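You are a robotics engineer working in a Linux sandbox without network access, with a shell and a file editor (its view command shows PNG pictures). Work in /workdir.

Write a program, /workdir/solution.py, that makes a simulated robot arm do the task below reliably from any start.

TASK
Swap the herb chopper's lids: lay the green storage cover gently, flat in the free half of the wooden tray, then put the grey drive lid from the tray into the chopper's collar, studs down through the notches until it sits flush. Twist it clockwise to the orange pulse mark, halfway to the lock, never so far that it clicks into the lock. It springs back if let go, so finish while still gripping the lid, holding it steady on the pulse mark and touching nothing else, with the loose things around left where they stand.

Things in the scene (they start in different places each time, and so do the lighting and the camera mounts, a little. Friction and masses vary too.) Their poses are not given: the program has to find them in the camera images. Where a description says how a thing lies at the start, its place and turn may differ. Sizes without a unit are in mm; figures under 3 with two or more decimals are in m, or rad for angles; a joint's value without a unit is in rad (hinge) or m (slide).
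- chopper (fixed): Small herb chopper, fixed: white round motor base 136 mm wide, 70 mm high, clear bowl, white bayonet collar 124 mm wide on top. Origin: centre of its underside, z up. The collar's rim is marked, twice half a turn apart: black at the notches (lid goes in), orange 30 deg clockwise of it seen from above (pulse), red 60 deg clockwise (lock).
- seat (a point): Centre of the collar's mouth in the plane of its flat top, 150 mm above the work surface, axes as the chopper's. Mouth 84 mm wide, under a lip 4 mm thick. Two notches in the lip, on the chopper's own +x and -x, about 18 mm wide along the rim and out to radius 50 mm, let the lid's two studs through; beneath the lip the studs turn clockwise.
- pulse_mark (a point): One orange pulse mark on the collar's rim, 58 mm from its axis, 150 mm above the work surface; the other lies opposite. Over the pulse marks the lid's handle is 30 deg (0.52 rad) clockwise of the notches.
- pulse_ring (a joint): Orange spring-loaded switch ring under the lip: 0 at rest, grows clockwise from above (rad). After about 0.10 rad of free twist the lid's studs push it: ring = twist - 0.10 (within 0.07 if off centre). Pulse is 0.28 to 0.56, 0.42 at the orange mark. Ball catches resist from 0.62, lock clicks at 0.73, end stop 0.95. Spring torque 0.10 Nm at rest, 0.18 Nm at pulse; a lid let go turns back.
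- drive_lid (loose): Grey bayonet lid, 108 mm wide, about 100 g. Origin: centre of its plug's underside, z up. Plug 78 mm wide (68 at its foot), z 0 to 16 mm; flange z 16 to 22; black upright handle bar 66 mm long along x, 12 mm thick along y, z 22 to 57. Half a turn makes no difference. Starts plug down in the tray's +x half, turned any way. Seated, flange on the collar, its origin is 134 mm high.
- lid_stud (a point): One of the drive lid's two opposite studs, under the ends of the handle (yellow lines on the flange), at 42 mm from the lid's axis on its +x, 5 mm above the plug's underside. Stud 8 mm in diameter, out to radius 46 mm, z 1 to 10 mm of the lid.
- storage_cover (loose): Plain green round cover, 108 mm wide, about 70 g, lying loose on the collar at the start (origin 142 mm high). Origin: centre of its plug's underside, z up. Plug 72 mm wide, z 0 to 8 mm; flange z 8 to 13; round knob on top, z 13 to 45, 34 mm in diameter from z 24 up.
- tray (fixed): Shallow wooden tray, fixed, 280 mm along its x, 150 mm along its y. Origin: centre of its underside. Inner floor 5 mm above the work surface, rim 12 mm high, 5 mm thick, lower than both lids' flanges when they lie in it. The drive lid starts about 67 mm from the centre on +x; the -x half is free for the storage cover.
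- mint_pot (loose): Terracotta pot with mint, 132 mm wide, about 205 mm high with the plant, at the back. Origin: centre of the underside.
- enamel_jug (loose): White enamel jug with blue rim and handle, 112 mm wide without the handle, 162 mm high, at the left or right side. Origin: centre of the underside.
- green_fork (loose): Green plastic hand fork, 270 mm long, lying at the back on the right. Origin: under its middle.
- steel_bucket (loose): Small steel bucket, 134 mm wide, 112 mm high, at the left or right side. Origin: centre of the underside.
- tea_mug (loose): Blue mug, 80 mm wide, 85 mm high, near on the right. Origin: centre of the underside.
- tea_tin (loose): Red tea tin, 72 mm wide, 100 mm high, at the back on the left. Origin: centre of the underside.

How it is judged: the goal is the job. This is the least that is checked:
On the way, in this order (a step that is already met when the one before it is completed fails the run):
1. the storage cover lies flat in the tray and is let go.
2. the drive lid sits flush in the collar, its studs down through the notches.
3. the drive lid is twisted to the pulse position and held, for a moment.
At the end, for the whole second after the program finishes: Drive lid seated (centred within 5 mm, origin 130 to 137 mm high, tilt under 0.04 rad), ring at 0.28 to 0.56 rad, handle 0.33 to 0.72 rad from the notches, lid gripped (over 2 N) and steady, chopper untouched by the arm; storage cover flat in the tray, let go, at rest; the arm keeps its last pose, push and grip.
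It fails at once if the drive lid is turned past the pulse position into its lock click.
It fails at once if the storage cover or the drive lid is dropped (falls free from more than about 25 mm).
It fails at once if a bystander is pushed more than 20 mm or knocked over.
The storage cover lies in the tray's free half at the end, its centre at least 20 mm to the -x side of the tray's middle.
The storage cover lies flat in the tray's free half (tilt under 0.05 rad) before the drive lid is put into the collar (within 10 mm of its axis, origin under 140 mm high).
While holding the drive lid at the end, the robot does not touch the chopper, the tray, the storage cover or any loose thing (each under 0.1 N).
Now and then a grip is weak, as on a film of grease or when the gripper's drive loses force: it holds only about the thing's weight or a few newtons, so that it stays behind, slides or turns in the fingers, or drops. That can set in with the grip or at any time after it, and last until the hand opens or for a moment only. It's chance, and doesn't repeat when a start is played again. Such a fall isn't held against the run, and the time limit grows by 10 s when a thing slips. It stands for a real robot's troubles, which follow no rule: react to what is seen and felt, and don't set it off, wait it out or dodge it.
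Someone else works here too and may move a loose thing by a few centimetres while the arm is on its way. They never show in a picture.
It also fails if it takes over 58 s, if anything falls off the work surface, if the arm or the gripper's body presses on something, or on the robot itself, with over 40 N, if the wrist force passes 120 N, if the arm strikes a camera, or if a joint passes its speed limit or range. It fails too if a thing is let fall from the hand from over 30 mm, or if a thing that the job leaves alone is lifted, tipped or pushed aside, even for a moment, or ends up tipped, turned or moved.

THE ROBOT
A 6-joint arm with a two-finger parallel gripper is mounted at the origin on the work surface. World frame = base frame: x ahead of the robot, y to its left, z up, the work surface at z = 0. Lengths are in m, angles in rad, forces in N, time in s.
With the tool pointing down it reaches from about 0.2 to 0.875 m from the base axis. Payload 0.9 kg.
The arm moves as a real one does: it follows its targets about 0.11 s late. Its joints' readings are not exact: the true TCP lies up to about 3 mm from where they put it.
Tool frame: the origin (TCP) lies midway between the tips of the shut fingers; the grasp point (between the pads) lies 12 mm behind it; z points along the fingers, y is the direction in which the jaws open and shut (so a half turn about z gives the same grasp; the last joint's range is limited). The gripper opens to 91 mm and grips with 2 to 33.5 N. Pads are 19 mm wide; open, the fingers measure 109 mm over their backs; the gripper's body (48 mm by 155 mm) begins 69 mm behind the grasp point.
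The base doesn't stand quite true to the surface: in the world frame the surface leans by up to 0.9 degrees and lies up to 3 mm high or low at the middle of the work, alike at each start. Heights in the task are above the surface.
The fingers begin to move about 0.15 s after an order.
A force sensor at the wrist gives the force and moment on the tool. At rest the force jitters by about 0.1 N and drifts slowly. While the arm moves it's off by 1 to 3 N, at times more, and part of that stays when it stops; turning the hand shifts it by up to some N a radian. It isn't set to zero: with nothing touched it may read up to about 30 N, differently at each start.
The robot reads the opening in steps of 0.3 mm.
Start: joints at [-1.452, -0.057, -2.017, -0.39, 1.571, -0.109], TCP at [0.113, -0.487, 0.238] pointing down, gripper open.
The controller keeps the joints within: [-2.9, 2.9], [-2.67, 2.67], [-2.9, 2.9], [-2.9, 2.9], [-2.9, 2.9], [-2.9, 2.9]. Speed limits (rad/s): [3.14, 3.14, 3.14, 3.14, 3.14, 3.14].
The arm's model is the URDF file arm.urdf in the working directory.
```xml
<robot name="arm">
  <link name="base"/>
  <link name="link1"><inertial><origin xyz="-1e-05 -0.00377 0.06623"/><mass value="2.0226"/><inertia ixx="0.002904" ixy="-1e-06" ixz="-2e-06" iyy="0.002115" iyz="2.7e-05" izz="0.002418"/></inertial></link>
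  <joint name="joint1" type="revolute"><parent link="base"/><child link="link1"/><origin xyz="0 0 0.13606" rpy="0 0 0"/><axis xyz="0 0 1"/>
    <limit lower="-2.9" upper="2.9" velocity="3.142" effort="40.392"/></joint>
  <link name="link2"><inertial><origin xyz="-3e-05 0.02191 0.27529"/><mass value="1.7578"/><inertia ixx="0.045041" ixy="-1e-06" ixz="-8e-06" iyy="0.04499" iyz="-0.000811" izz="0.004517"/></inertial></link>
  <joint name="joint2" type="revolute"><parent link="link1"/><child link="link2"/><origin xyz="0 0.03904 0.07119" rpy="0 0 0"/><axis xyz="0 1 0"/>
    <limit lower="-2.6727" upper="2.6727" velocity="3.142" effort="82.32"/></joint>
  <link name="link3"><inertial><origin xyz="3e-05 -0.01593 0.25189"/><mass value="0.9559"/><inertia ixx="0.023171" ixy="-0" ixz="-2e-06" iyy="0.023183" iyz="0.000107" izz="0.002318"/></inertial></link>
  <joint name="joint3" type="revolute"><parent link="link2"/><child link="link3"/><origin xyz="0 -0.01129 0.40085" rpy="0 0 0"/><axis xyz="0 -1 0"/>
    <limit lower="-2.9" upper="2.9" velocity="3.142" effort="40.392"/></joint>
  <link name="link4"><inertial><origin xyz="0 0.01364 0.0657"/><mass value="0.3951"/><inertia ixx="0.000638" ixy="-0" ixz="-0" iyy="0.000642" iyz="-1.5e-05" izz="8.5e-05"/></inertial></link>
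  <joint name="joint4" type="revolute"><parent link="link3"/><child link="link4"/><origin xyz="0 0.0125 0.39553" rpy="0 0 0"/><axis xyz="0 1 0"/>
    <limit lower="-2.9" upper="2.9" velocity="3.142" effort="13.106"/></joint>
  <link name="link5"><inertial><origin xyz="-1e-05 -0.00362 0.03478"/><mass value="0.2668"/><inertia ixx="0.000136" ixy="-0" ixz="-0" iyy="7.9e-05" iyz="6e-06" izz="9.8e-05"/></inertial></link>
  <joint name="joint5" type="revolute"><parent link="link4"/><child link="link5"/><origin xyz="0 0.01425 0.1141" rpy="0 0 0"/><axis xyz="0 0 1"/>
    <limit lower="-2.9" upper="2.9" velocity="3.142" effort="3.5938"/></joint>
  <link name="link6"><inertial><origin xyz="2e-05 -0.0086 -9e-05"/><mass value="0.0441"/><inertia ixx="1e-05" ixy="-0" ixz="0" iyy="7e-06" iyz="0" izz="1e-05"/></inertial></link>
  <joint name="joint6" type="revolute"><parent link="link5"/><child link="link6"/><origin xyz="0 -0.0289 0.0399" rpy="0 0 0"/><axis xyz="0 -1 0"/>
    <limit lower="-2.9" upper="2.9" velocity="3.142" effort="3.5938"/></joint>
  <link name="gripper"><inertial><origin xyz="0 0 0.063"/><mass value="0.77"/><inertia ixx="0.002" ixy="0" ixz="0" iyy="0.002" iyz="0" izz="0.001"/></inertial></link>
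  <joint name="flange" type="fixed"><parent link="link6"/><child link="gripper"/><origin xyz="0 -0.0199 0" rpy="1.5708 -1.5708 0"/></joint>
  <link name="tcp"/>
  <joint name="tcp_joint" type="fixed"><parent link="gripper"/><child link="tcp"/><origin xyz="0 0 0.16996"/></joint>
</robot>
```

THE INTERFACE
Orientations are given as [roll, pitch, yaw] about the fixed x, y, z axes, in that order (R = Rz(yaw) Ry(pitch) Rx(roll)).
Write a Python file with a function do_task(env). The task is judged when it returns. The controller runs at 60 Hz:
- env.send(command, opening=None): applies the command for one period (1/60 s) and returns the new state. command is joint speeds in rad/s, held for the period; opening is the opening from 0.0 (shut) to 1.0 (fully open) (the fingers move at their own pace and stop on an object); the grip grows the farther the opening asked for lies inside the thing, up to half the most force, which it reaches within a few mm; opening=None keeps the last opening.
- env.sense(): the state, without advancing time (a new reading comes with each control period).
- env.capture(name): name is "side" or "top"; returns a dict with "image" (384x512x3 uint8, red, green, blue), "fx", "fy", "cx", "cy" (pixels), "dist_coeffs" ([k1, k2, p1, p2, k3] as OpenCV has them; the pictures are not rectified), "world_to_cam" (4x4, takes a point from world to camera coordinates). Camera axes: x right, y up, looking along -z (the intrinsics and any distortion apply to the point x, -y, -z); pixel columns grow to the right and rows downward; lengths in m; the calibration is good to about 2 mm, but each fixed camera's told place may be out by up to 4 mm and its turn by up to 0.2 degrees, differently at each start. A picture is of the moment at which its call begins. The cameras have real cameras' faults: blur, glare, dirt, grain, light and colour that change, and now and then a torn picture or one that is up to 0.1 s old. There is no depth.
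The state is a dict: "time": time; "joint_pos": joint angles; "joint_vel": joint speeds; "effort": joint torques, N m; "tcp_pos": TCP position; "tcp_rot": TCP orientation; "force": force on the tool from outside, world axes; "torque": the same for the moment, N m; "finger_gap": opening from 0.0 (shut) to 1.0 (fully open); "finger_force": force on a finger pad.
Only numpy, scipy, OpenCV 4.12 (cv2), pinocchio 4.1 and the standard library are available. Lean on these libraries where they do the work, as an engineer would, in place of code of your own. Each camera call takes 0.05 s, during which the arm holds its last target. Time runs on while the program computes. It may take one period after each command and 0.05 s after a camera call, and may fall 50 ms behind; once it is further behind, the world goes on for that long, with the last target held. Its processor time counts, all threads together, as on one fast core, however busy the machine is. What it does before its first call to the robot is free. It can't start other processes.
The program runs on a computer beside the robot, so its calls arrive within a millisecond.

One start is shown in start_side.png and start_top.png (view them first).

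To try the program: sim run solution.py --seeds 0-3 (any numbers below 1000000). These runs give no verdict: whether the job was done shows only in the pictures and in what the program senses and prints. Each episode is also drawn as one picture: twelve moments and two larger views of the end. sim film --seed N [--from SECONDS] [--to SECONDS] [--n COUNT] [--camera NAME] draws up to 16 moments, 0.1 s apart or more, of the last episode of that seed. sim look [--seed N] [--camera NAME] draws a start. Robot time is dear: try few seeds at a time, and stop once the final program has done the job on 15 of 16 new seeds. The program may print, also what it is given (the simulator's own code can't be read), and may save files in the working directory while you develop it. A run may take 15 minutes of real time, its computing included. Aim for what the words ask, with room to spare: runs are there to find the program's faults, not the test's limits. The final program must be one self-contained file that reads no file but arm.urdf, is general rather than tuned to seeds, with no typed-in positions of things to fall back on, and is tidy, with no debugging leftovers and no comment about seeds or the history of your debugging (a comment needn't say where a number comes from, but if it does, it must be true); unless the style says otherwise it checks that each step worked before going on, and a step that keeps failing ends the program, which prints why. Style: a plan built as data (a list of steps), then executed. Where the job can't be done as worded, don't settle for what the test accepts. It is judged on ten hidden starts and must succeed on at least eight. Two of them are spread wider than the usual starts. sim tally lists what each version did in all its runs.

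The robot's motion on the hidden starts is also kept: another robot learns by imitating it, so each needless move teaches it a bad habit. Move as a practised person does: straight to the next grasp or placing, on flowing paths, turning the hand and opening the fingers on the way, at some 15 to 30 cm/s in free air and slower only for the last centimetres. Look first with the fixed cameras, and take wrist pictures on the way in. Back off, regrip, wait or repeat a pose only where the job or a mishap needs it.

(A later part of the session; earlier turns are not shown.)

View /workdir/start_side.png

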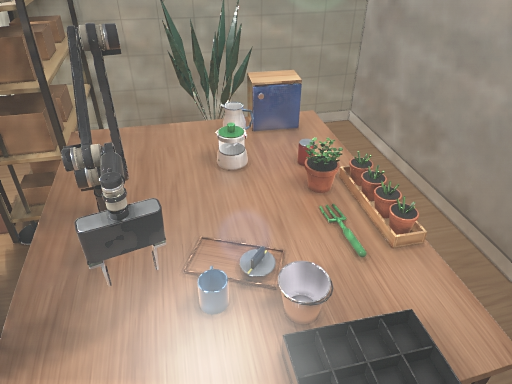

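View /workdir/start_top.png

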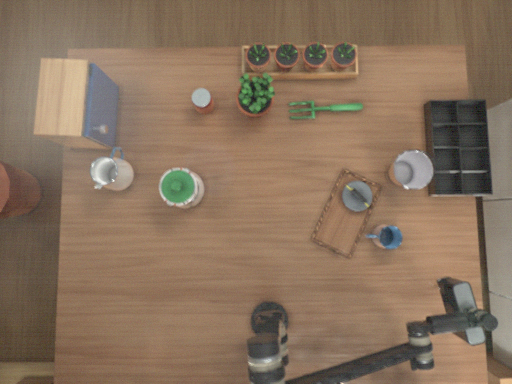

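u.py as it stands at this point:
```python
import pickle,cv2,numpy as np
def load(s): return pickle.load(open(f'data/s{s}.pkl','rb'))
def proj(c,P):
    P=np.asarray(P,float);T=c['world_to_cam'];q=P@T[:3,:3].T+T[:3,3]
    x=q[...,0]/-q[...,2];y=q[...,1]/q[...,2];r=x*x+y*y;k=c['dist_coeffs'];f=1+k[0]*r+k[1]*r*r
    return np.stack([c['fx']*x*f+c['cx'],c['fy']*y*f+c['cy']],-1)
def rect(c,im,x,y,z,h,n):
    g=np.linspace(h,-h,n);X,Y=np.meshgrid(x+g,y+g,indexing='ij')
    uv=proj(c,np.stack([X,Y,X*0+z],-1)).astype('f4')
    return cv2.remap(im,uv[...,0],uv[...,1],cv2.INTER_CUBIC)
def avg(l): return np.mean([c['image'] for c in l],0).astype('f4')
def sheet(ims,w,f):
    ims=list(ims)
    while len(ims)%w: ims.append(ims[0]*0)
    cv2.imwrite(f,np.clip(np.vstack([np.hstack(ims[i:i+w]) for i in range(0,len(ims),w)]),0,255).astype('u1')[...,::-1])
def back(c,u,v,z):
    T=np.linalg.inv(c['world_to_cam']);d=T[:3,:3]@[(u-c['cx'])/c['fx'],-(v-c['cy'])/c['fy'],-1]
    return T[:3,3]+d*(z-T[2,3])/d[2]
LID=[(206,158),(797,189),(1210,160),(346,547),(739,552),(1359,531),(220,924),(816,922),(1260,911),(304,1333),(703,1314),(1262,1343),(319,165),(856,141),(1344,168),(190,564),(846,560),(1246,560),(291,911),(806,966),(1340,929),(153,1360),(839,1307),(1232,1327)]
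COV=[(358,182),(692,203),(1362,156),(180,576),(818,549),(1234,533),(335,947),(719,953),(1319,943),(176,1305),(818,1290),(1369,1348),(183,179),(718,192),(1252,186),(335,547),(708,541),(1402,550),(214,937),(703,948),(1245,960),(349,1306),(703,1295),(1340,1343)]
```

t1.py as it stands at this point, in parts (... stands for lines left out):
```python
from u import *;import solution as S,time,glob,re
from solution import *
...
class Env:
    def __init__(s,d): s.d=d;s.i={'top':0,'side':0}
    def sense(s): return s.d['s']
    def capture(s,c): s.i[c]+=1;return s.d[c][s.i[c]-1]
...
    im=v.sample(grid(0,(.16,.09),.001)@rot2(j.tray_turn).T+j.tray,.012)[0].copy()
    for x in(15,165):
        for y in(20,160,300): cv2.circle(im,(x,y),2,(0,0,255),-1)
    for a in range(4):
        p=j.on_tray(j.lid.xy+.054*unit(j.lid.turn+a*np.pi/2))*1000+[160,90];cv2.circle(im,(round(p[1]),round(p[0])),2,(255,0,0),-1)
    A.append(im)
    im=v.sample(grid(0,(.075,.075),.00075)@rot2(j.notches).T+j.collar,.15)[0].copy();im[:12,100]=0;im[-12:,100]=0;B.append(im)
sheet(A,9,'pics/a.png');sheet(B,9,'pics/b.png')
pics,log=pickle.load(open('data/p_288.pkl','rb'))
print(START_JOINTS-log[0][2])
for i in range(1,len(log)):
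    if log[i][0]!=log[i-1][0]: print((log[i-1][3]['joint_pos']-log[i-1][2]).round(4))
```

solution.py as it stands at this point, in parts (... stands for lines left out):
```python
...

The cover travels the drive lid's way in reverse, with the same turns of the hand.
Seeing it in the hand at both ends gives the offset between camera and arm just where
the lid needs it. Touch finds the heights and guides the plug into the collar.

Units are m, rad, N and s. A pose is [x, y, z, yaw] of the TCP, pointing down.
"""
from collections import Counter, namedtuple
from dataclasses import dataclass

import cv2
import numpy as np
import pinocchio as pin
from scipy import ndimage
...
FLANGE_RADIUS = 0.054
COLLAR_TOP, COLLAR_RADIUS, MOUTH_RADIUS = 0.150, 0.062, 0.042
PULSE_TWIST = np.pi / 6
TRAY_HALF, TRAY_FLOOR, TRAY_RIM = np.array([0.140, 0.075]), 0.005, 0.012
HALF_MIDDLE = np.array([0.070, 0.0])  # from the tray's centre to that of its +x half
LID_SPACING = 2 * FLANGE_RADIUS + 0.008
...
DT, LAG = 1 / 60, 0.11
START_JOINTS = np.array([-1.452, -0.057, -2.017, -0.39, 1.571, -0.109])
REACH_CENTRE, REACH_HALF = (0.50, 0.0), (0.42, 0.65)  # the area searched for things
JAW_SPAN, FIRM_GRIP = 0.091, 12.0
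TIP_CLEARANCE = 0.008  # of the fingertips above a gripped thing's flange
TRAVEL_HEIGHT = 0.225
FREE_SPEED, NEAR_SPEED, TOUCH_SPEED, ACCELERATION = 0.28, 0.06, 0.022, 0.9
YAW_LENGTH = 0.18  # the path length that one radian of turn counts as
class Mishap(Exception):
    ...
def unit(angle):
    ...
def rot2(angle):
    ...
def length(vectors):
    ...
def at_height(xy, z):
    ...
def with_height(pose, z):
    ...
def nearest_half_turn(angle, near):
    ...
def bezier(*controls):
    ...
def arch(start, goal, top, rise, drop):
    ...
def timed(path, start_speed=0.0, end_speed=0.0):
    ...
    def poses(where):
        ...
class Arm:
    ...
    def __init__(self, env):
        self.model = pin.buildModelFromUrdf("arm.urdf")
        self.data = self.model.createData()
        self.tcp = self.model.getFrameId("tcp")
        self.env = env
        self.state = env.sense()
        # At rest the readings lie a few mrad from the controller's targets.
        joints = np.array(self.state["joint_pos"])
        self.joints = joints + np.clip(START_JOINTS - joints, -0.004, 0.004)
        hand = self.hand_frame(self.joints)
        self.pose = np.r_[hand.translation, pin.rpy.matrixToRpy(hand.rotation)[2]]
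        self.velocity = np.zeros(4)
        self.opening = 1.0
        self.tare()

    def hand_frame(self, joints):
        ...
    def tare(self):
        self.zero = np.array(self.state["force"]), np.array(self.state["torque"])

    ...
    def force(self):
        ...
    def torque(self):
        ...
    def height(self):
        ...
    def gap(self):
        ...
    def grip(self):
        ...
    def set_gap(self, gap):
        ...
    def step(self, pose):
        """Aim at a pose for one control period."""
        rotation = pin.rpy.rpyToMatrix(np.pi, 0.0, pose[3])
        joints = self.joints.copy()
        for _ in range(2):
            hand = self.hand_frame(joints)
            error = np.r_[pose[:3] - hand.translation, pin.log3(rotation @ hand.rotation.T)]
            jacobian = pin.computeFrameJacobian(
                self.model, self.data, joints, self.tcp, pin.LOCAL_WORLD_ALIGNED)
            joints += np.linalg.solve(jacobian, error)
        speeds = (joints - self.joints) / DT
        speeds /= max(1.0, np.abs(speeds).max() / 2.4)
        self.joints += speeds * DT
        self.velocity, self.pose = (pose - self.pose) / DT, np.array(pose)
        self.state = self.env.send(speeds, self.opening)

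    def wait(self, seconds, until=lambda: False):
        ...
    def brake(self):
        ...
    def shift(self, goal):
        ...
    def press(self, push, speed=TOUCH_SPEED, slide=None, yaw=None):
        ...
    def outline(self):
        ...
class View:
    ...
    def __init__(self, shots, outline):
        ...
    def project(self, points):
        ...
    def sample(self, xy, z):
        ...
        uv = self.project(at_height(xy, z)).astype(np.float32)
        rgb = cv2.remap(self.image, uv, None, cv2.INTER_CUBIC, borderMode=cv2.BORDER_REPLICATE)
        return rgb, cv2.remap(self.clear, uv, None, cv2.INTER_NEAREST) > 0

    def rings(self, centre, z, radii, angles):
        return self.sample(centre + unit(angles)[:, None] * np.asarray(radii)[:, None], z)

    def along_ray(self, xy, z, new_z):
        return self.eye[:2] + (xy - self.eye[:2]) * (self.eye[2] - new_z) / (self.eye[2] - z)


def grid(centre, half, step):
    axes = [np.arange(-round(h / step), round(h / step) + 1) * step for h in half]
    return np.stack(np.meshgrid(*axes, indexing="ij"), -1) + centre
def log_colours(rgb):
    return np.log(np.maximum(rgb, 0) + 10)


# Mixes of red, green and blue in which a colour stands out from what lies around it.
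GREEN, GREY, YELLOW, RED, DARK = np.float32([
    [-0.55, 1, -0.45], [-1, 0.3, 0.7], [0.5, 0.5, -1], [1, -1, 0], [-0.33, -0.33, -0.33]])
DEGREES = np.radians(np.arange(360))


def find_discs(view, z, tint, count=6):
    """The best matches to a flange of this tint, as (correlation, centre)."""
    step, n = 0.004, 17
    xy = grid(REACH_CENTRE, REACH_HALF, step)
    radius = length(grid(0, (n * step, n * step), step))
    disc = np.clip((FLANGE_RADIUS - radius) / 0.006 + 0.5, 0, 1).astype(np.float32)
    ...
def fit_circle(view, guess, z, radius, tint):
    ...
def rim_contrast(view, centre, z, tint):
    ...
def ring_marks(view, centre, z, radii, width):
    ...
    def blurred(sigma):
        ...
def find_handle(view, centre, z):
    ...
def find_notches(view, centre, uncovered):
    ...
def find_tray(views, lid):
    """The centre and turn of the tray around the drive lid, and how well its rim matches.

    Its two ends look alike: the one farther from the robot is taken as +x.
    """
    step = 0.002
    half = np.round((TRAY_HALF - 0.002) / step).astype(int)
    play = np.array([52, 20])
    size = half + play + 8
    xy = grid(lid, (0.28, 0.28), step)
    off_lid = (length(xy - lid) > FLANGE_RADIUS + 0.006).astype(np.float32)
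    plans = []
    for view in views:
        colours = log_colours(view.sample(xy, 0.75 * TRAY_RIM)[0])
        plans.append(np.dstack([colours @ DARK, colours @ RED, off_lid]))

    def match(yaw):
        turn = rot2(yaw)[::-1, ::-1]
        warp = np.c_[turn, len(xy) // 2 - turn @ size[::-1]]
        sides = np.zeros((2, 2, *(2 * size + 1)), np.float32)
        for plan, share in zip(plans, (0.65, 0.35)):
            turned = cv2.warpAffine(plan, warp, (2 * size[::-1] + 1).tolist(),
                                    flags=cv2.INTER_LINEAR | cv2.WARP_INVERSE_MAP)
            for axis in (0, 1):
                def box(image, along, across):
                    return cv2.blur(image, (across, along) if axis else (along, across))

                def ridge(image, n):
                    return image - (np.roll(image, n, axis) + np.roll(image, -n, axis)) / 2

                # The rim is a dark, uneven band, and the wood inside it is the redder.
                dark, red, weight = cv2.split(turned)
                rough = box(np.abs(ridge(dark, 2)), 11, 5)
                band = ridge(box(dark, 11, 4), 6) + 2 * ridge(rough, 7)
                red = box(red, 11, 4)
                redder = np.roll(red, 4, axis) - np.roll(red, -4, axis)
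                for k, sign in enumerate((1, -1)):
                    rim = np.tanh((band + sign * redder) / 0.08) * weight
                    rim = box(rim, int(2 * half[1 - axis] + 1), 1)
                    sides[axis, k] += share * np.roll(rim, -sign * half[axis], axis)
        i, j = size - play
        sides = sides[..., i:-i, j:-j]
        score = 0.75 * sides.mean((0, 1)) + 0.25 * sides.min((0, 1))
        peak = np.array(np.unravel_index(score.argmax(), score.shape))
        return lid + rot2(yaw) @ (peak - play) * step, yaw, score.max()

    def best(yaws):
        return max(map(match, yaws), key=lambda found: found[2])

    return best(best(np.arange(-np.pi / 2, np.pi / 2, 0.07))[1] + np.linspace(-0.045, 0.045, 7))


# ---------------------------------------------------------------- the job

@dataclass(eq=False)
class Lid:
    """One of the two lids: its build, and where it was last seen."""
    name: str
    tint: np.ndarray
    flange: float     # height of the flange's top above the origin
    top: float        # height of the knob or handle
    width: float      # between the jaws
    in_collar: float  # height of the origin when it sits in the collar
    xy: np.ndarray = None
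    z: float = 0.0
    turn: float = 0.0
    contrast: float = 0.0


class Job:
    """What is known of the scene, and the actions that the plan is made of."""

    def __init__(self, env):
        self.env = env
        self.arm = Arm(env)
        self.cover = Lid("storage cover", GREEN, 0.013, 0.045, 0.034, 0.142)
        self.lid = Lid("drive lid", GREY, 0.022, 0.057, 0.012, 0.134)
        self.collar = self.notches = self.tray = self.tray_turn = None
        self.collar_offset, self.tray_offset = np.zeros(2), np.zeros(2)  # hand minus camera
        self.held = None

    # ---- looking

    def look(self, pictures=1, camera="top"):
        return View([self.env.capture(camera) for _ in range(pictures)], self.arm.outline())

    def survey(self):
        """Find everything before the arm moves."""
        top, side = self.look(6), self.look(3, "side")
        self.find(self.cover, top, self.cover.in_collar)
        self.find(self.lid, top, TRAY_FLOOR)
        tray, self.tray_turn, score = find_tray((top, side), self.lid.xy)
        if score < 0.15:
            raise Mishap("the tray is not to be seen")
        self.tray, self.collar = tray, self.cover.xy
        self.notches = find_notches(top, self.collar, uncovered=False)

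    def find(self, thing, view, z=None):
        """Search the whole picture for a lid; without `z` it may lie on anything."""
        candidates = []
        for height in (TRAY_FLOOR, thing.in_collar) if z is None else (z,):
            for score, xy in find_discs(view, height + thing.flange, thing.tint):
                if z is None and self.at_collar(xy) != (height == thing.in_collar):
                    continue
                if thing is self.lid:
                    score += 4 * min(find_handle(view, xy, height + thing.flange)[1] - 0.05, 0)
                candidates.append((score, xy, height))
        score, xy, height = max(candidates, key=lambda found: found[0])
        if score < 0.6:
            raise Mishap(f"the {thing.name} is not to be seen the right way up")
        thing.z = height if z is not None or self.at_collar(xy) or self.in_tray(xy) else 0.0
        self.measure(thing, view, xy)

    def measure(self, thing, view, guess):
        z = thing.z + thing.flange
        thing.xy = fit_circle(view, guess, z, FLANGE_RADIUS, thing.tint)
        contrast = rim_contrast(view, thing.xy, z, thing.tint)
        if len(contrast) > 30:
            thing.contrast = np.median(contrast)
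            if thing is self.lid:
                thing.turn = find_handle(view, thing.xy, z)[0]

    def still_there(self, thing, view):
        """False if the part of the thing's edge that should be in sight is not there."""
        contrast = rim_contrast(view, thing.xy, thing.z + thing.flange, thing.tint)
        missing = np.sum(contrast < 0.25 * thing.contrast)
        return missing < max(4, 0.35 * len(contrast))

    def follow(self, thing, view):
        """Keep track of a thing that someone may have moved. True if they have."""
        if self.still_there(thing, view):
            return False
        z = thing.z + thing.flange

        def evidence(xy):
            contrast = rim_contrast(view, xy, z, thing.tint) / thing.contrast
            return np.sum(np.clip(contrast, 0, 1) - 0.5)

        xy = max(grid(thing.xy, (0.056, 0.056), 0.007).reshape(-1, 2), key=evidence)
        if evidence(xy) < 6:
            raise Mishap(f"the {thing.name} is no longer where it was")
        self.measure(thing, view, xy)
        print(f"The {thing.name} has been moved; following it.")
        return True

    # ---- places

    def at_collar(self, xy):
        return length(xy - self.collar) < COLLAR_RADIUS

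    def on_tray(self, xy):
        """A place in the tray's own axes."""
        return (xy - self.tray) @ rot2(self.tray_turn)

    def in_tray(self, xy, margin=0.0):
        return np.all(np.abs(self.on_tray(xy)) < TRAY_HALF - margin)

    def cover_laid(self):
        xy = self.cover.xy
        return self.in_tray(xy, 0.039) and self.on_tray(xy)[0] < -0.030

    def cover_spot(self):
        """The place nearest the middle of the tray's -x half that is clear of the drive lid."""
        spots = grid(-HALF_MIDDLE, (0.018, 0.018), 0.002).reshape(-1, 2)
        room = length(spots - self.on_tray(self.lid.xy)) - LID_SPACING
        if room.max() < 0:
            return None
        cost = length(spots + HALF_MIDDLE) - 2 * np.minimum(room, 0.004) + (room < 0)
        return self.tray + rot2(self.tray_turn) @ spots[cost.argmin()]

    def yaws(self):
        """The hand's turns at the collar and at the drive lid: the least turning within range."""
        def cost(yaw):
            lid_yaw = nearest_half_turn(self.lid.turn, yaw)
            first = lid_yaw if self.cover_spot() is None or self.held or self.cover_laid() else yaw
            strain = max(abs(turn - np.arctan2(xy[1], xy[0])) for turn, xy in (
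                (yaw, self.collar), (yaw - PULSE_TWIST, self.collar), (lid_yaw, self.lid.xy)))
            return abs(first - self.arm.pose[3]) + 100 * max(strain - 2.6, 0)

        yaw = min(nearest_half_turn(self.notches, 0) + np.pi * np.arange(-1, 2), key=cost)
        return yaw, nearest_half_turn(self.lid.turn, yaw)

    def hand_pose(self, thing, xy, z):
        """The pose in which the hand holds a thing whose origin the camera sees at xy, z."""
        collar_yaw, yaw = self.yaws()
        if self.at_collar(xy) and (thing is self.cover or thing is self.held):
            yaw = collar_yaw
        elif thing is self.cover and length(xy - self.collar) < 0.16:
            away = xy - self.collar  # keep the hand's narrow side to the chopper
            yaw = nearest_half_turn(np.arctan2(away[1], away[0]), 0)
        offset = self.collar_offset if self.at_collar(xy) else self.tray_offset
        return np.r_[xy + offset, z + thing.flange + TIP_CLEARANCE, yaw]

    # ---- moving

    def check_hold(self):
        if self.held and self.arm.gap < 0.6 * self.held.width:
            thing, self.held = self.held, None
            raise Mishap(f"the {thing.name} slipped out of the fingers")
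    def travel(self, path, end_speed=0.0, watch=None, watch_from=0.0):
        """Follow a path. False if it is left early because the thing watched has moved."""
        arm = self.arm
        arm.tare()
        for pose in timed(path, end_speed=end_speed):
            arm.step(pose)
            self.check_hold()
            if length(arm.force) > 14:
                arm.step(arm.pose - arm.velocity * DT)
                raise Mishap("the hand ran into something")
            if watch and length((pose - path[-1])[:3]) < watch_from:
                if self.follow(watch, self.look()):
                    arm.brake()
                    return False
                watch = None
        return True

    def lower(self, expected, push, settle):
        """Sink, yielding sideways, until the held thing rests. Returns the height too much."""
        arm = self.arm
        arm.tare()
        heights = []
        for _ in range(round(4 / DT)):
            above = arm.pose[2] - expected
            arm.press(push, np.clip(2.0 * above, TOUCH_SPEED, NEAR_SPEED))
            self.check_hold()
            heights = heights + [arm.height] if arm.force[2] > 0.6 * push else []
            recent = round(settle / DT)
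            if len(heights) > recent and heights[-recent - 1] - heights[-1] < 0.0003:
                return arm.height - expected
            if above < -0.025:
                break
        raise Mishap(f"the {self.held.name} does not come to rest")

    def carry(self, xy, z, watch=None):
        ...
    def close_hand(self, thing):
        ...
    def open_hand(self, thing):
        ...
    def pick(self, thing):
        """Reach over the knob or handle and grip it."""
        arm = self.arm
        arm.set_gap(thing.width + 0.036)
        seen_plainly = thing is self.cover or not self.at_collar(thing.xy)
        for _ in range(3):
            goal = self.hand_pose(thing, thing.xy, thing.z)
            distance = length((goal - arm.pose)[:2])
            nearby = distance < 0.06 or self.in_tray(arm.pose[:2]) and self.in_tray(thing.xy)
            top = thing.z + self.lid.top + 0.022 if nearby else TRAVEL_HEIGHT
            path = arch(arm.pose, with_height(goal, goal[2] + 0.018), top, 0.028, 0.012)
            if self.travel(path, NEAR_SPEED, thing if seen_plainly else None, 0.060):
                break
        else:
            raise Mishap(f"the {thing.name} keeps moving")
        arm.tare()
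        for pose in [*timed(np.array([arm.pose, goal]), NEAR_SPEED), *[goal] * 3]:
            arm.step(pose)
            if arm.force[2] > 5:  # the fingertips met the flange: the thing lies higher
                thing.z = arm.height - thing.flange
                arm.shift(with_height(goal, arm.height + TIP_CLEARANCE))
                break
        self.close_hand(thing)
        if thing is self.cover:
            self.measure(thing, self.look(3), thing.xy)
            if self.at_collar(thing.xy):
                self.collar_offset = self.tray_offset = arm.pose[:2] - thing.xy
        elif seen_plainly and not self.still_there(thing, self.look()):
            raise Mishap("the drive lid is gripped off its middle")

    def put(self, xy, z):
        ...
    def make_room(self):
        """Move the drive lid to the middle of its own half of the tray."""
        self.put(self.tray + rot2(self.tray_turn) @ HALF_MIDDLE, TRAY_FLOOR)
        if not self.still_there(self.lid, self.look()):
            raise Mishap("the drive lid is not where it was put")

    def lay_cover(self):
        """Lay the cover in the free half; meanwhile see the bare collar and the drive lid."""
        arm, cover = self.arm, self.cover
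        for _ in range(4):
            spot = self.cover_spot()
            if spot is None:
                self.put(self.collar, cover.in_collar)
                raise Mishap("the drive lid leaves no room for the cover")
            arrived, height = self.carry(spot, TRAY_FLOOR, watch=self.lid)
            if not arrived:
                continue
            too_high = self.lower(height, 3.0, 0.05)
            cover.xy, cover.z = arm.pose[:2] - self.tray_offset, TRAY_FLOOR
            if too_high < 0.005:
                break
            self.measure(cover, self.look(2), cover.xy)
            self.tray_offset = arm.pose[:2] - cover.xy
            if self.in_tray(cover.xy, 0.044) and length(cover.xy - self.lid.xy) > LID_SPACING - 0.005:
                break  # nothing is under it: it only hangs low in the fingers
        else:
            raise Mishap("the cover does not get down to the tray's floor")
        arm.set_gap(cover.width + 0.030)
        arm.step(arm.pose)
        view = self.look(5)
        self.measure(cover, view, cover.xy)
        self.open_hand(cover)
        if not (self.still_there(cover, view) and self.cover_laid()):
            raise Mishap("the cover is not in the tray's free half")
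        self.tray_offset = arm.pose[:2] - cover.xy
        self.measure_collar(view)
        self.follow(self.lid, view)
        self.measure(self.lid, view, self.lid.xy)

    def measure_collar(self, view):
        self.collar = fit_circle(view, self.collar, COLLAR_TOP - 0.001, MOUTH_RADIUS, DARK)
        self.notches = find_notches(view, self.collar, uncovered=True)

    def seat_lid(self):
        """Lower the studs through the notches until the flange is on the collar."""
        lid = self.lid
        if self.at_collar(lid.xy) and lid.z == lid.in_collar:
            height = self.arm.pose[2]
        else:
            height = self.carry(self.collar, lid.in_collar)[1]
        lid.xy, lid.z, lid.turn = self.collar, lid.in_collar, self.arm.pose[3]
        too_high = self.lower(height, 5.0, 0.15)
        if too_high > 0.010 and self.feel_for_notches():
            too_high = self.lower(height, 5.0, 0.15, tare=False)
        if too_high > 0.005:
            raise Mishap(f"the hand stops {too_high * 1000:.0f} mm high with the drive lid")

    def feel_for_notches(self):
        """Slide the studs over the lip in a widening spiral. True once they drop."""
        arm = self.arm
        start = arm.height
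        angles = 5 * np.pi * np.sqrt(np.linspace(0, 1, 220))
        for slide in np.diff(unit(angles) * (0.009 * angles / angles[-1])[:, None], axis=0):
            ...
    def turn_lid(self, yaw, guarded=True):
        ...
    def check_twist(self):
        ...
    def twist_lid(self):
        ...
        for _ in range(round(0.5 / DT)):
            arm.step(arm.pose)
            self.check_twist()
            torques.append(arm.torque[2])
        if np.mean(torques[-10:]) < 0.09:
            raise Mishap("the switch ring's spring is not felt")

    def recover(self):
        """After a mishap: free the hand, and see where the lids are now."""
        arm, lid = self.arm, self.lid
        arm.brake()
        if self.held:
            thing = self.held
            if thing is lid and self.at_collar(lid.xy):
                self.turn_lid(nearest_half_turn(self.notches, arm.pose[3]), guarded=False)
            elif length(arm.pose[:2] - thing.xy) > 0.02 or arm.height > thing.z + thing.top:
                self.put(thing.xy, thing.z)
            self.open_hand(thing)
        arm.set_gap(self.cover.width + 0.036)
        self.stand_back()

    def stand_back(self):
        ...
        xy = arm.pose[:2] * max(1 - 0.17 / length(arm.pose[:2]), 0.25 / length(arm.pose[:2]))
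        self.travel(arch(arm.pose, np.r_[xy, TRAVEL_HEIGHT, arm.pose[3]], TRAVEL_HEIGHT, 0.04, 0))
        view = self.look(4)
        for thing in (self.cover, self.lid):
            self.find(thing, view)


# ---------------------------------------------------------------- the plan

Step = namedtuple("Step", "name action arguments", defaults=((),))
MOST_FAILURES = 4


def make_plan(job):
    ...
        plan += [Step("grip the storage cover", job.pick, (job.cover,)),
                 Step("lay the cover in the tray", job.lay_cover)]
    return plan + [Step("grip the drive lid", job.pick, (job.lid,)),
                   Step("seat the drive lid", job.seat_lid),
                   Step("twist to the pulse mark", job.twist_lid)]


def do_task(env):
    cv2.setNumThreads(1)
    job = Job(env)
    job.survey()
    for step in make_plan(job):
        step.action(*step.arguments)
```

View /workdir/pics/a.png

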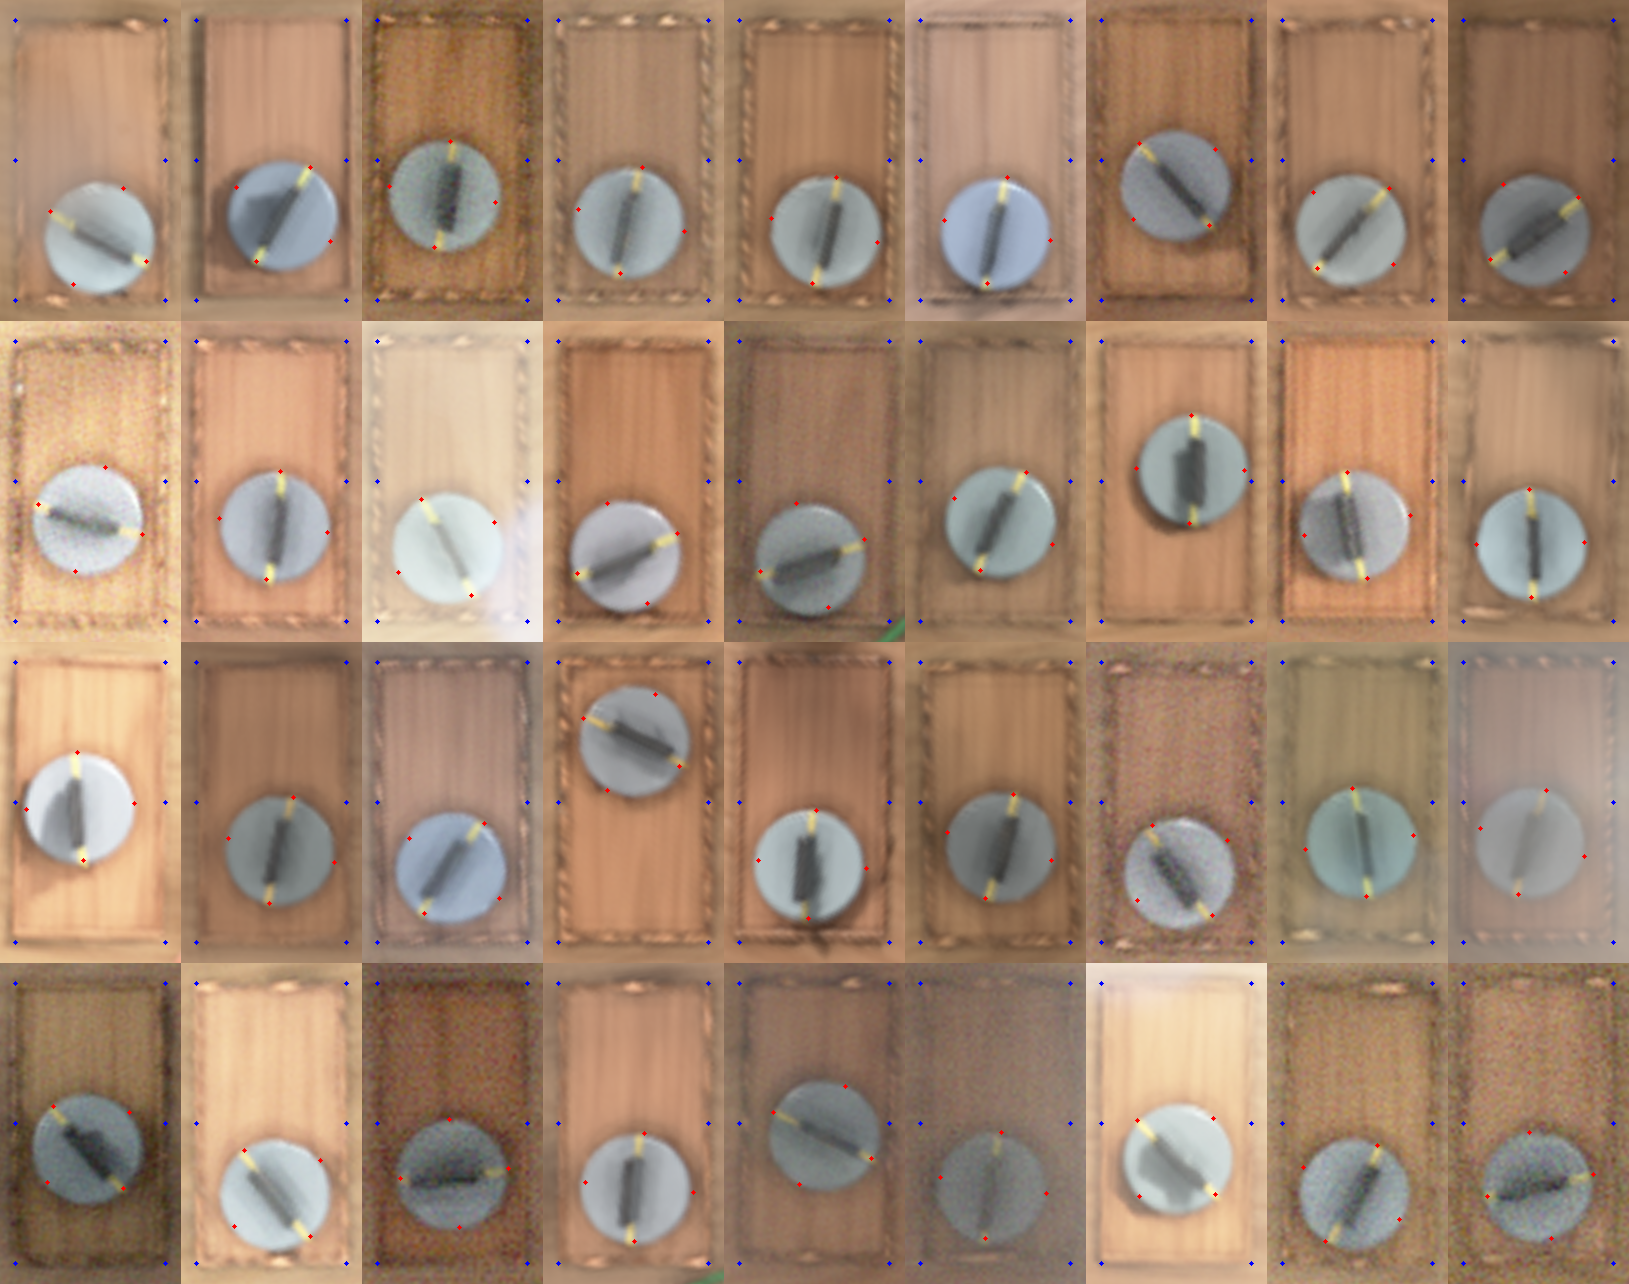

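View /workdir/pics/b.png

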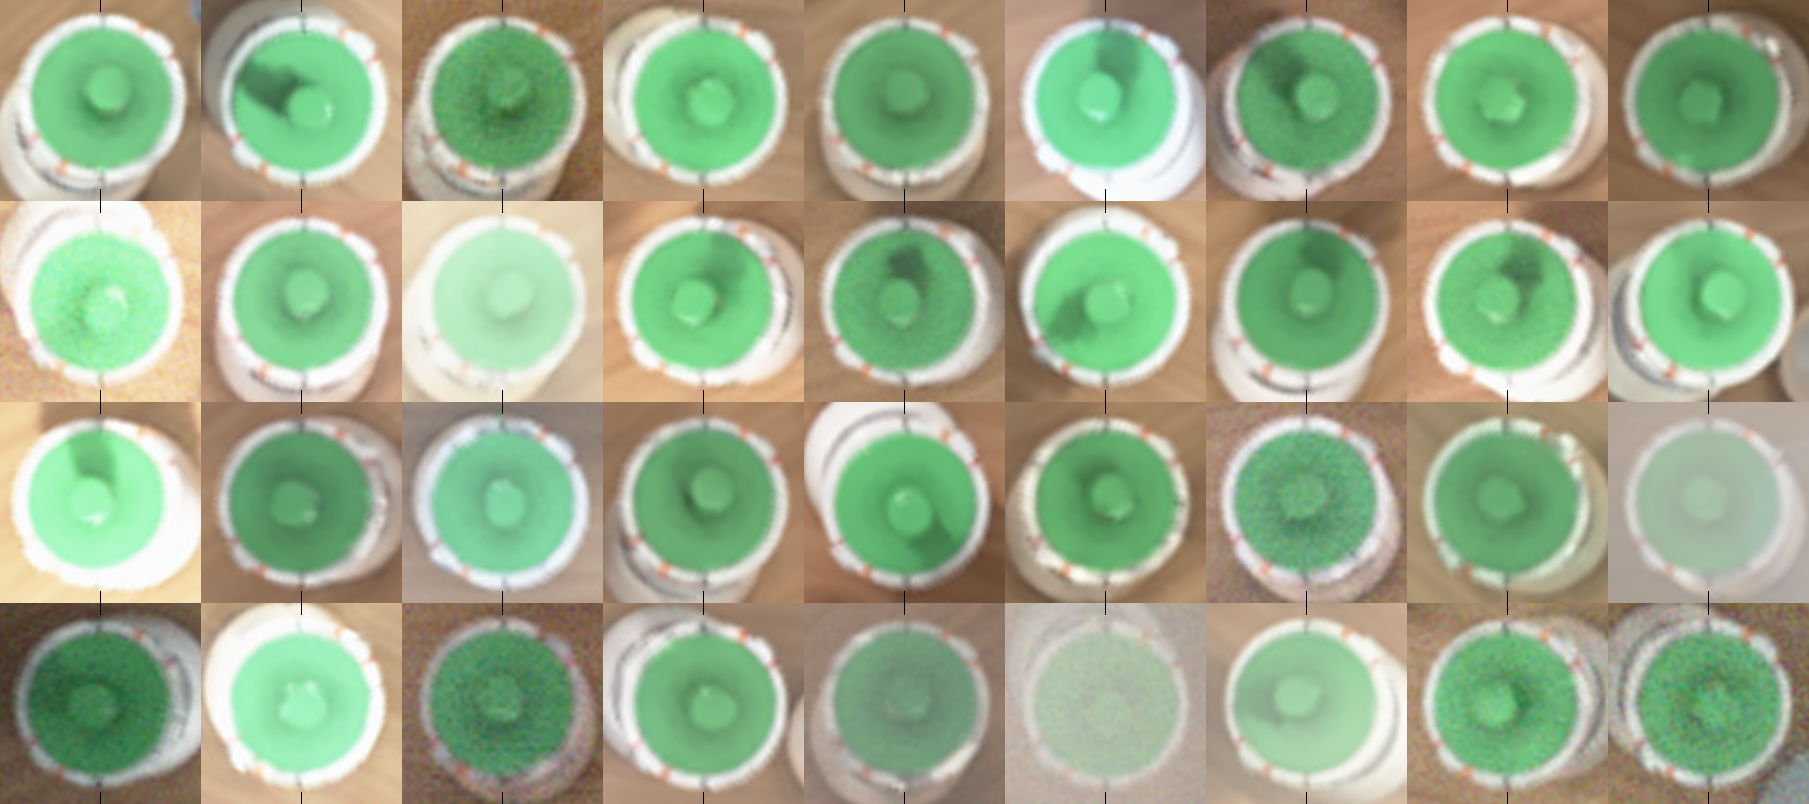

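```bash
cd /workdir; cat > ed.py <<'E'
class Ed:
    def __init__(s): s.t=open('solution.py').read()
    def r(s,a,b):
        assert s.t.count(a)==1,(s.t.count(a),a); s.t=s.t.replace(a,b)
    def between(s,a,b,new):
        i=s.t.index(a);j=s.t.index(b,i) if b else len(s.t);s.t=s.t[:i]+new+s.t[j:]
    def save(s): open('solution.py','w').write(s.t)
E
python3 - <<'E'
from ed import *
e=Ed()
e.between('    def yaws(self):','    # ---- moving','''    def collar_yaw(self):
        return self.notches

    def lid_yaw(self):
        """Of the ways to grip the handle, the one with the least turning within the wrist's range."""
        def cost(yaw):
            strain = max(abs(yaw - bearing(self.lid.xy)) - 2.5, 0)
            return abs(yaw - self.notches) + 0.3 * abs(yaw - self.arm.pose[3]) + 100 * strain

        return min(nearest_half_turn(self.lid.turn, 0) + np.pi * np.arange(-1, 2), key=cost)

    def hand_pose(self, thing, xy, z):
        """The pose in which the hand holds a thing whose origin the camera sees at xy, z."""
        if self.at_collar(xy) and thing in (self.cover, self.held):
            yaw = self.notches
        elif thing is self.cover and length(xy - self.collar) < 0.155:
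            yaw = nearest_half_turn(bearing(xy - self.collar), 0)  # narrow side to the chopper
        else:
            yaw = self.lid_yaw()
        offset = self.collar_offset if self.at_collar(xy) else self.tray_offset
        return np.r_[xy + offset, z + thing.flange + TIP_CLEARANCE, yaw]

''')
e.r('''    def collar_yaw(self):
        return self.notches

''','')
e.r('def rot2','def bearing(xy):\n    return np.arctan2(xy[1], xy[0])\n\n\ndef rot2')
e.r('self.notches = find_notches(top, self.collar, uncovered=False)','self.notches = nearest_half_turn(find_notches(top, self.collar, False), bearing(self.collar))')
e.r('self.notches = find_notches(view, self.collar, uncovered=True)','self.notches = nearest_half_turn(find_notches(view, self.collar, True), self.notches)')
e.between('\n    def along_ray','\n\ndef grid','')
e.between('    def still_there','    # ---- places','''    def follow(self, thing, view):
        """Keep track of a thing that someone may have moved. True if it has moved."""
        if thing.evidence(view) > ABSENT:
            return False
        places = grid(thing.xy, (0.056, 0.056), 0.007).reshape(-1, 2)
        xy = max(places, key=lambda place: thing.evidence(view, place))
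        if thing.evidence(view, xy) < 2 * PRESENT:
            raise Mishap(f"the {thing.name} is no longer where it was")
        self.measure(thing, view, xy)
        print(f"The {thing.name} has moved; following it.")
        return True

''')
e.r('''    contrast: float = 0.0
''','''    contrast: float = 0.0

    def evidence(self, view, xy=None):
        """How much of the flange's edge shows at a place, less what should show but does not."""
        steps = rim_contrast(view, self.xy if xy is None else xy, self.z + self.flange, self.tint)
        return np.sum(np.clip(steps / self.contrast, 0, 0.8) - 0.4)
''')
e.r('''DEGREES = np.radians(np.arange(360))
''','''DEGREES = np.radians(np.arange(360))
ABSENT, PRESENT = -1.0, 2.0  # bounds on Lid.evidence; between them too little is in sight
''')
e.r('not self.still_there(thing, self.look())','thing.evidence(self.look()) < ABSENT')
e.r('not self.still_there(self.lid, self.look())','self.lid.evidence(self.look()) < ABSENT')
e.r('not (self.still_there(cover, view) and self.cover_laid())','cover.evidence(view) < ABSENT or not self.cover_laid()')
e.r('''        arm.tare()
        heights = []''','''        heights = []''')
e.r('''                watch = None
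        return True''','''                watch = None
        arm.tare()
        return True''')
e.r('''        arm.tare()
        for pose in [*timed''','''        for pose in [*timed''')
e.r('''        self.zero = np.array(self.state["force"]), np.array(self.state["torque"])''','''        self.zero = np.mean(self.wrenches, axis=0)''')
e.r('''        self.opening = 1.0
''','''        self.opening = 1.0
        self.wrenches = deque([(self.state["force"], self.state["torque"])], maxlen=12)
''')
e.r('''self.env.send(speeds, self.opening)
''','''self.env.send(speeds, self.opening)
        self.wrenches.append((self.state["force"], self.state["torque"]))
''')
e.r('Counter, namedtuple','Counter, deque, namedtuple')
e.r('''            nearby = distance''','''            if distance < 0.010 and abs(goal[3] - arm.pose[3]) < 0.3:
                arm.tare()
                break
            nearby = distance''')
e.r('timed(np.array([arm.pose, goal]), NEAR_SPEED)','timed(np.array([arm.pose, goal]), length(arm.velocity[:3]))')
e.r('''            height = self.arm.pose[2]
''','''            height = self.arm.pose[2]
''')
e.between('    def recover(self):','# ---------------------------------------------------------------- the plan','''    def recover(self, thorough):
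        """After a mishap: free the hand, and see where the lids are now."""
        arm, thing = self.arm, self.held
        arm.brake()
        in_collar = thing is self.lid and self.at_collar(thing.xy)
        if in_collar:
            self.turn_lid(self.notches, guarded=False)
        elif thing and arm.height > thing.z + thing.top:
            self.put(thing.xy, thing.z)
        self.open_hand(thing or self.cover)
        if not thorough:
            if in_collar:
                return
            view = self.look(2)
            nearer, other = sorted((self.cover, self.lid), key=lambda t: length(t.xy - arm.pose[:2]))
            if nearer.evidence(view) > PRESENT and other.evidence(view) > ABSENT:
                self.measure(nearer, view, nearer.xy)
                return
        self.stand_back()

    def stand_back(self):
        """Draw the hand out of the top camera's way and search for both lids."""
        arm = self.arm
        xy = unit(bearing(arm.pose)) * max(length(arm.pose[:2]) - 0.17, 0.25)
        self.travel(arch(arm.pose, np.r_[xy, TRAVEL_HEIGHT, arm.pose[3]], TRAVEL_HEIGHT, 0.04, 0))
        view = self.look(4)
        for thing in (self.cover, self.lid):
            self.find(thing, view)


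''')
e.r('''    plan = []
''','''    plan = []
''')
e.between('def do_task',None,'''def execute(job, plan):
    """Run the steps in turn, planning anew after a mishap, until done or one keeps failing."""
    failures = Counter()
    while plan:
        step = plan.pop(0)
        try:
            step.action(*step.arguments)
        except Mishap as mishap:
            failures[step.name] += 1
            if failures[step.name] == MOST_FAILURES:
                raise Mishap(f"'{step.name}' keeps failing: {mishap}") from mishap
            print(f"'{step.name}' failed: {mishap}.")
            job.recover(thorough=failures[step.name] > 1)
            plan = make_plan(job)


def do_task(env):
    cv2.setNumThreads(1)
    job = Job(env)
    try:
        job.survey()
        execute(job, make_plan(job))
    except Mishap as mishap:
        print(f"Stopped: {mishap}.")
    else:
        print("Done: holding the drive lid on the pulse mark.")
''')
e.save()
E
cat > harness.py <<'E'

# ---- development harness
import pickle,os,time as _t
_do=do_task;_L=[];_V=[];_J=[];_tag=['']
FAULT=None
class _Env:
    def __init__(s,e): s.e=e;s.t0={}
    def sense(s): return s.e.sense()
    def capture(s,n): return s.e.capture(n)
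    def send(s,v,o=None):
        t=s.e.sense()['time'];s.t0.setdefault(_tag[0],t)
        if FAULT and FAULT[0]==_tag[0] and 0<t-s.t0[_tag[0]]-FAULT[1]<FAULT[2]: o=.55
        st=s.e.send(v,o);_L.append((_tag[0],_J[0].arm.pose.copy(),st,st['force']-_J[0].arm.zero[0],st['torque']-_J[0].arm.zero[1]));return st
def _wrap(n,tag):
    f=getattr(Job,n)
    def g(s,*a,**k):
        _J[:]=[s]
        if tag:_tag[0]=n
        r=f(s,*a,**k);t=s.env.sense()['time']
        if n=='look': _V.append((_tag[0],t,{**r.__dict__,'image':r.image.astype('u1')},s.arm.pose.copy(),[(x.xy,x.z+x.flange,x.xy is not None and x.evidence(r)) for x in(s.cover,s.lid)],s.collar,s.notches))
        elif n=='lower': print(' %.1f lower %.1f'%(t,r*1000),s.arm.force.round(1),'moved',((s.arm.pose[:2]-s.collar-s.collar_offset)@rot2(s.notches)*1000).round(1) if _tag[0]=='seat_lid' else '')
        elif n in('survey','lay_cover'):
            print(' %.1f'%t,n,'lid',(s.on_tray(s.lid.xy)*1000).round(),'%.2f'%s.lid.turn,'collar',(s.collar*1000).round(1),'%.2f'%s.notches,*(('cover',(s.on_tray(s.cover.xy)*1000).round(),'off',(s.collar_offset*1000).round(1),(s.tray_offset*1000).round(1)) if n!='survey' else ()))
            if FAULT and FAULT[0]=='offset' and n=='lay_cover': s.collar_offset=s.collar_offset+rot2(s.notches)@np.array(FAULT[1:])/1000
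        elif n=='twist_lid': print(' %.1f twist'%t,s.arm.force.round(1),s.arm.torque.round(2),'gap %.1f z %.1f'%(s.arm.gap*1000,s.arm.height*1000),((s.arm.pose[:2]-s.collar-s.collar_offset)@rot2(s.notches)*1000).round(1))
        elif n in('recover','feel_for_notches'): print(' %.1f'%t,n,r,[(x.xy.round(3),x.z) for x in(s.cover,s.lid)])
        return r
    setattr(Job,n,g)
for n in 'survey pick make_room lay_cover seat_lid twist_lid recover'.split():_wrap(n,1)
for n in 'look lower feel_for_notches'.split():_wrap(n,0)
def do_task(env):
    try:
        _do(_Env(env));_tag[0]='end';_J[0].look(3);_J[0].look(3,'side')
    finally:
        f='runs/%d_%d.pkl'%(_t.time()*1000,os.getpid());pickle.dump((_L,_V),open(f,'wb'));print(f)
E
cat > dev.sh <<'E'
mkdir -p runs; cat solution.py harness.py > dev.py; [ -n "$2" ] && sed -i "s/^FAULT=None/FAULT=$2/" dev.py
sim run dev.py --seeds $1 > g.log; cat g.log >> all.log
python3 - <<'P'
import re,os
t=open('g.log').read()
for s,f in re.findall(r'seed (\d+):.*?(runs/\S+pkl)',t,re.S): os.rename(f,f'runs/r{s}.pkl')
print(re.sub(r'\n *(runs/.*|printed:)|\n *peaks \(.*\)','',t))
P
E
cat > show.py <<'E'
import sys
from u import *
from solution import *
A=[]
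for s in sys.argv[1:]:
    L,V=pickle.load(open(f'runs/r{s}.pkl','rb'));row=[]
    items=[(v,None) for v in V[2:]]
    big=[v for v in V if v[0]=='lay_cover'][-1:]
    items=items[-9:]+[(b,1) for b in big]
    for k,((tag,t,d,pose,th,col,n),atc) in enumerate(items):
        v=View.__new__(View);v.__dict__=dict(d,image=d['image'].astype('f4'))
        nxt=[x for x in V if x[1]>t];th2=nxt[0][4] if nxt else th
        c=v.project(np.r_[V[-1][5],.15] if atc else pose[:3]-[0,0,.015]).round().astype(int);r=32;K=3
        im=v.image[c[1]-r:c[1]+r,c[0]-r:c[0]+r];im=cv2.resize(im,None,fx=K,fy=K,interpolation=cv2.INTER_CUBIC)
        m=cv2.resize(v.clear[c[1]-r:c[1]+r,c[0]-r:c[0]+r],None,fx=K,fy=K,interpolation=cv2.INTER_NEAREST)
        if tag!='end': im[cv2.dilate(m,None)!=m]=(0,0,255)
        def dots(xy,z,R,a):
            for p in ((v.project(at_height(xy+R*unit(a),z))-c+r+.5)*K-.5).round().astype(int): cv2.circle(im,p.tolist(),1,(255,0,0),-1)
        if atc: dots(V[-1][5],.15,.042,V[-1][6]+DEGREES[::45])
        elif tag!='end':
            for (xy,z,ev),(xy2,z2,_) in zip(th,th2): dots(xy2 if length(xy-xy2)<.015 else xy,z,.054,DEGREES[::20])
        cv2.putText(im,'%s %s %.1f %.1f %.1f'%(s,tag[:4],t,th[0][2],th[1][2]),(2,12),0,.4,(255,255,0));row.append(im)
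    A+=row+[row[0]*0]*(10-len(row))
sheet(A,10,'pics/a.png')
E
bash dev.sh 8,9,15,11; python3 show.py 8 9 15 11
```

View /workdir/pics/a.png

```text
seed 8: ran (16.53 s, 0.2 s of it while the program computed): {'wrist_N': 8.38, 'joint_speed': 0.5}
     0.7 survey lid [62. -4.] 2.06 collar [ 514.8 -115.4] 0.40
     7.7 lower -2.2 [-0.5 -0.1  2. ] moved 
     8.0 lay_cover lid [62. -4.] 2.06 collar [ 516.1 -116. ] 0.40 cover [-70.  -4.] off [0.3 2.4] [0.9 6.3]
     13.4 lower -0.6 [-4.   1.   8.6] moved [-0.8  0.7]
     14.9 twist [-0.4  2.4  6.1] [ 0.5  -0.12  0.22] gap 11.9 z 163.6 [0.6 0.1]
    Done: holding the drive lid on the pulse mark.
seed 9: ran (19.28 s, 0.2 s of it while the program computed): {'wrist_N': 6.38, 'joint_speed': 0.38}
     0.7 survey lid [38.  0.] 1.73 collar [599.9 287.6] 0.37
     10.0 lower -5.2 [-0.5  0.4  3.6] moved 
     10.3 lay_cover lid [38.  0.] 1.73 collar [599.9 289.5] 0.44 cover [-79.  -5.] off [-0.4 -1.4] [-5.7  1.9]
     16.1 lower 0.5 [-1.4 -0.9  4.8] moved [-0.4 -0.1]
     17.7 twist [ 2.7 -0.9  2.3] [-0.11 -0.56  0.23] gap 11.9 z 164.7 [-0.7 -5.2]
    Done: holding the drive lid on the pulse mark.
seed 15: ran (24.83 s, 0.2 s of it while the program computed): {'wrist_N': 7.95, 'joint_speed': 0.28}
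     0.7 survey lid [-12.  14.] 2.98 collar [ 542.7 -212.8] -0.65
     7.3 lower 0.6 [-2.2 -0.7  6.7] moved 
     15.0 lower -1.9 [-1.4 -1.2  8.3] moved 
     15.3 lay_cover lid [71.  3.] 2.98 collar [ 542.9 -212.2] -0.65 cover [-71.   1.] off [-1.7 -0.9] [-0.7 -2.4]
     21.7 lower -3.8 [-0.7  0.8  4.9] moved [0. 0.]
     23.2 twist [1.1 0.1 3.3] [-0.13 -0.16  0.17] gap 12.1 z 160.2 [1.2 0.6]
    Done: holding the drive lid on the pulse mark.
seed 11: ran (16.11 s, 0.21 s of it while the program computed): {'wrist_N': 9.53, 'joint_speed': 0.31}
     0.7 survey lid [66. -6.] 0.12 collar [ 436.7 -249.1] -0.66
     7.2 lower -1.9 [-2.  -0.5  9.8] moved 
     7.5 lay_cover lid [66. -6.] 0.12 collar [ 436.6 -251. ] -0.66 cover [-71.   2.] off [0.2 2.5] [0.8 0.5]
     13.0 lower 0.5 [-1.9  1.5  7.4] moved [-1.3 -0. ]
     14.5 twist [0.3 4.  6.7] [ 0.69 -0.36  0.28] gap 11.9 z 164.5 [-0.3  3.3]
    Done: holding the drive lid on the pulse mark.
seed 8 drawn, picture: /workdir/pics/film_43_8.png
seed 9 drawn, picture: /workdir/pics/film_43_9.png
seed 11 drawn, picture: /workdir/pics/film_43_11.png
seed 15 drawn, picture: /workdir/pics/film_43_15.png
4 run
```

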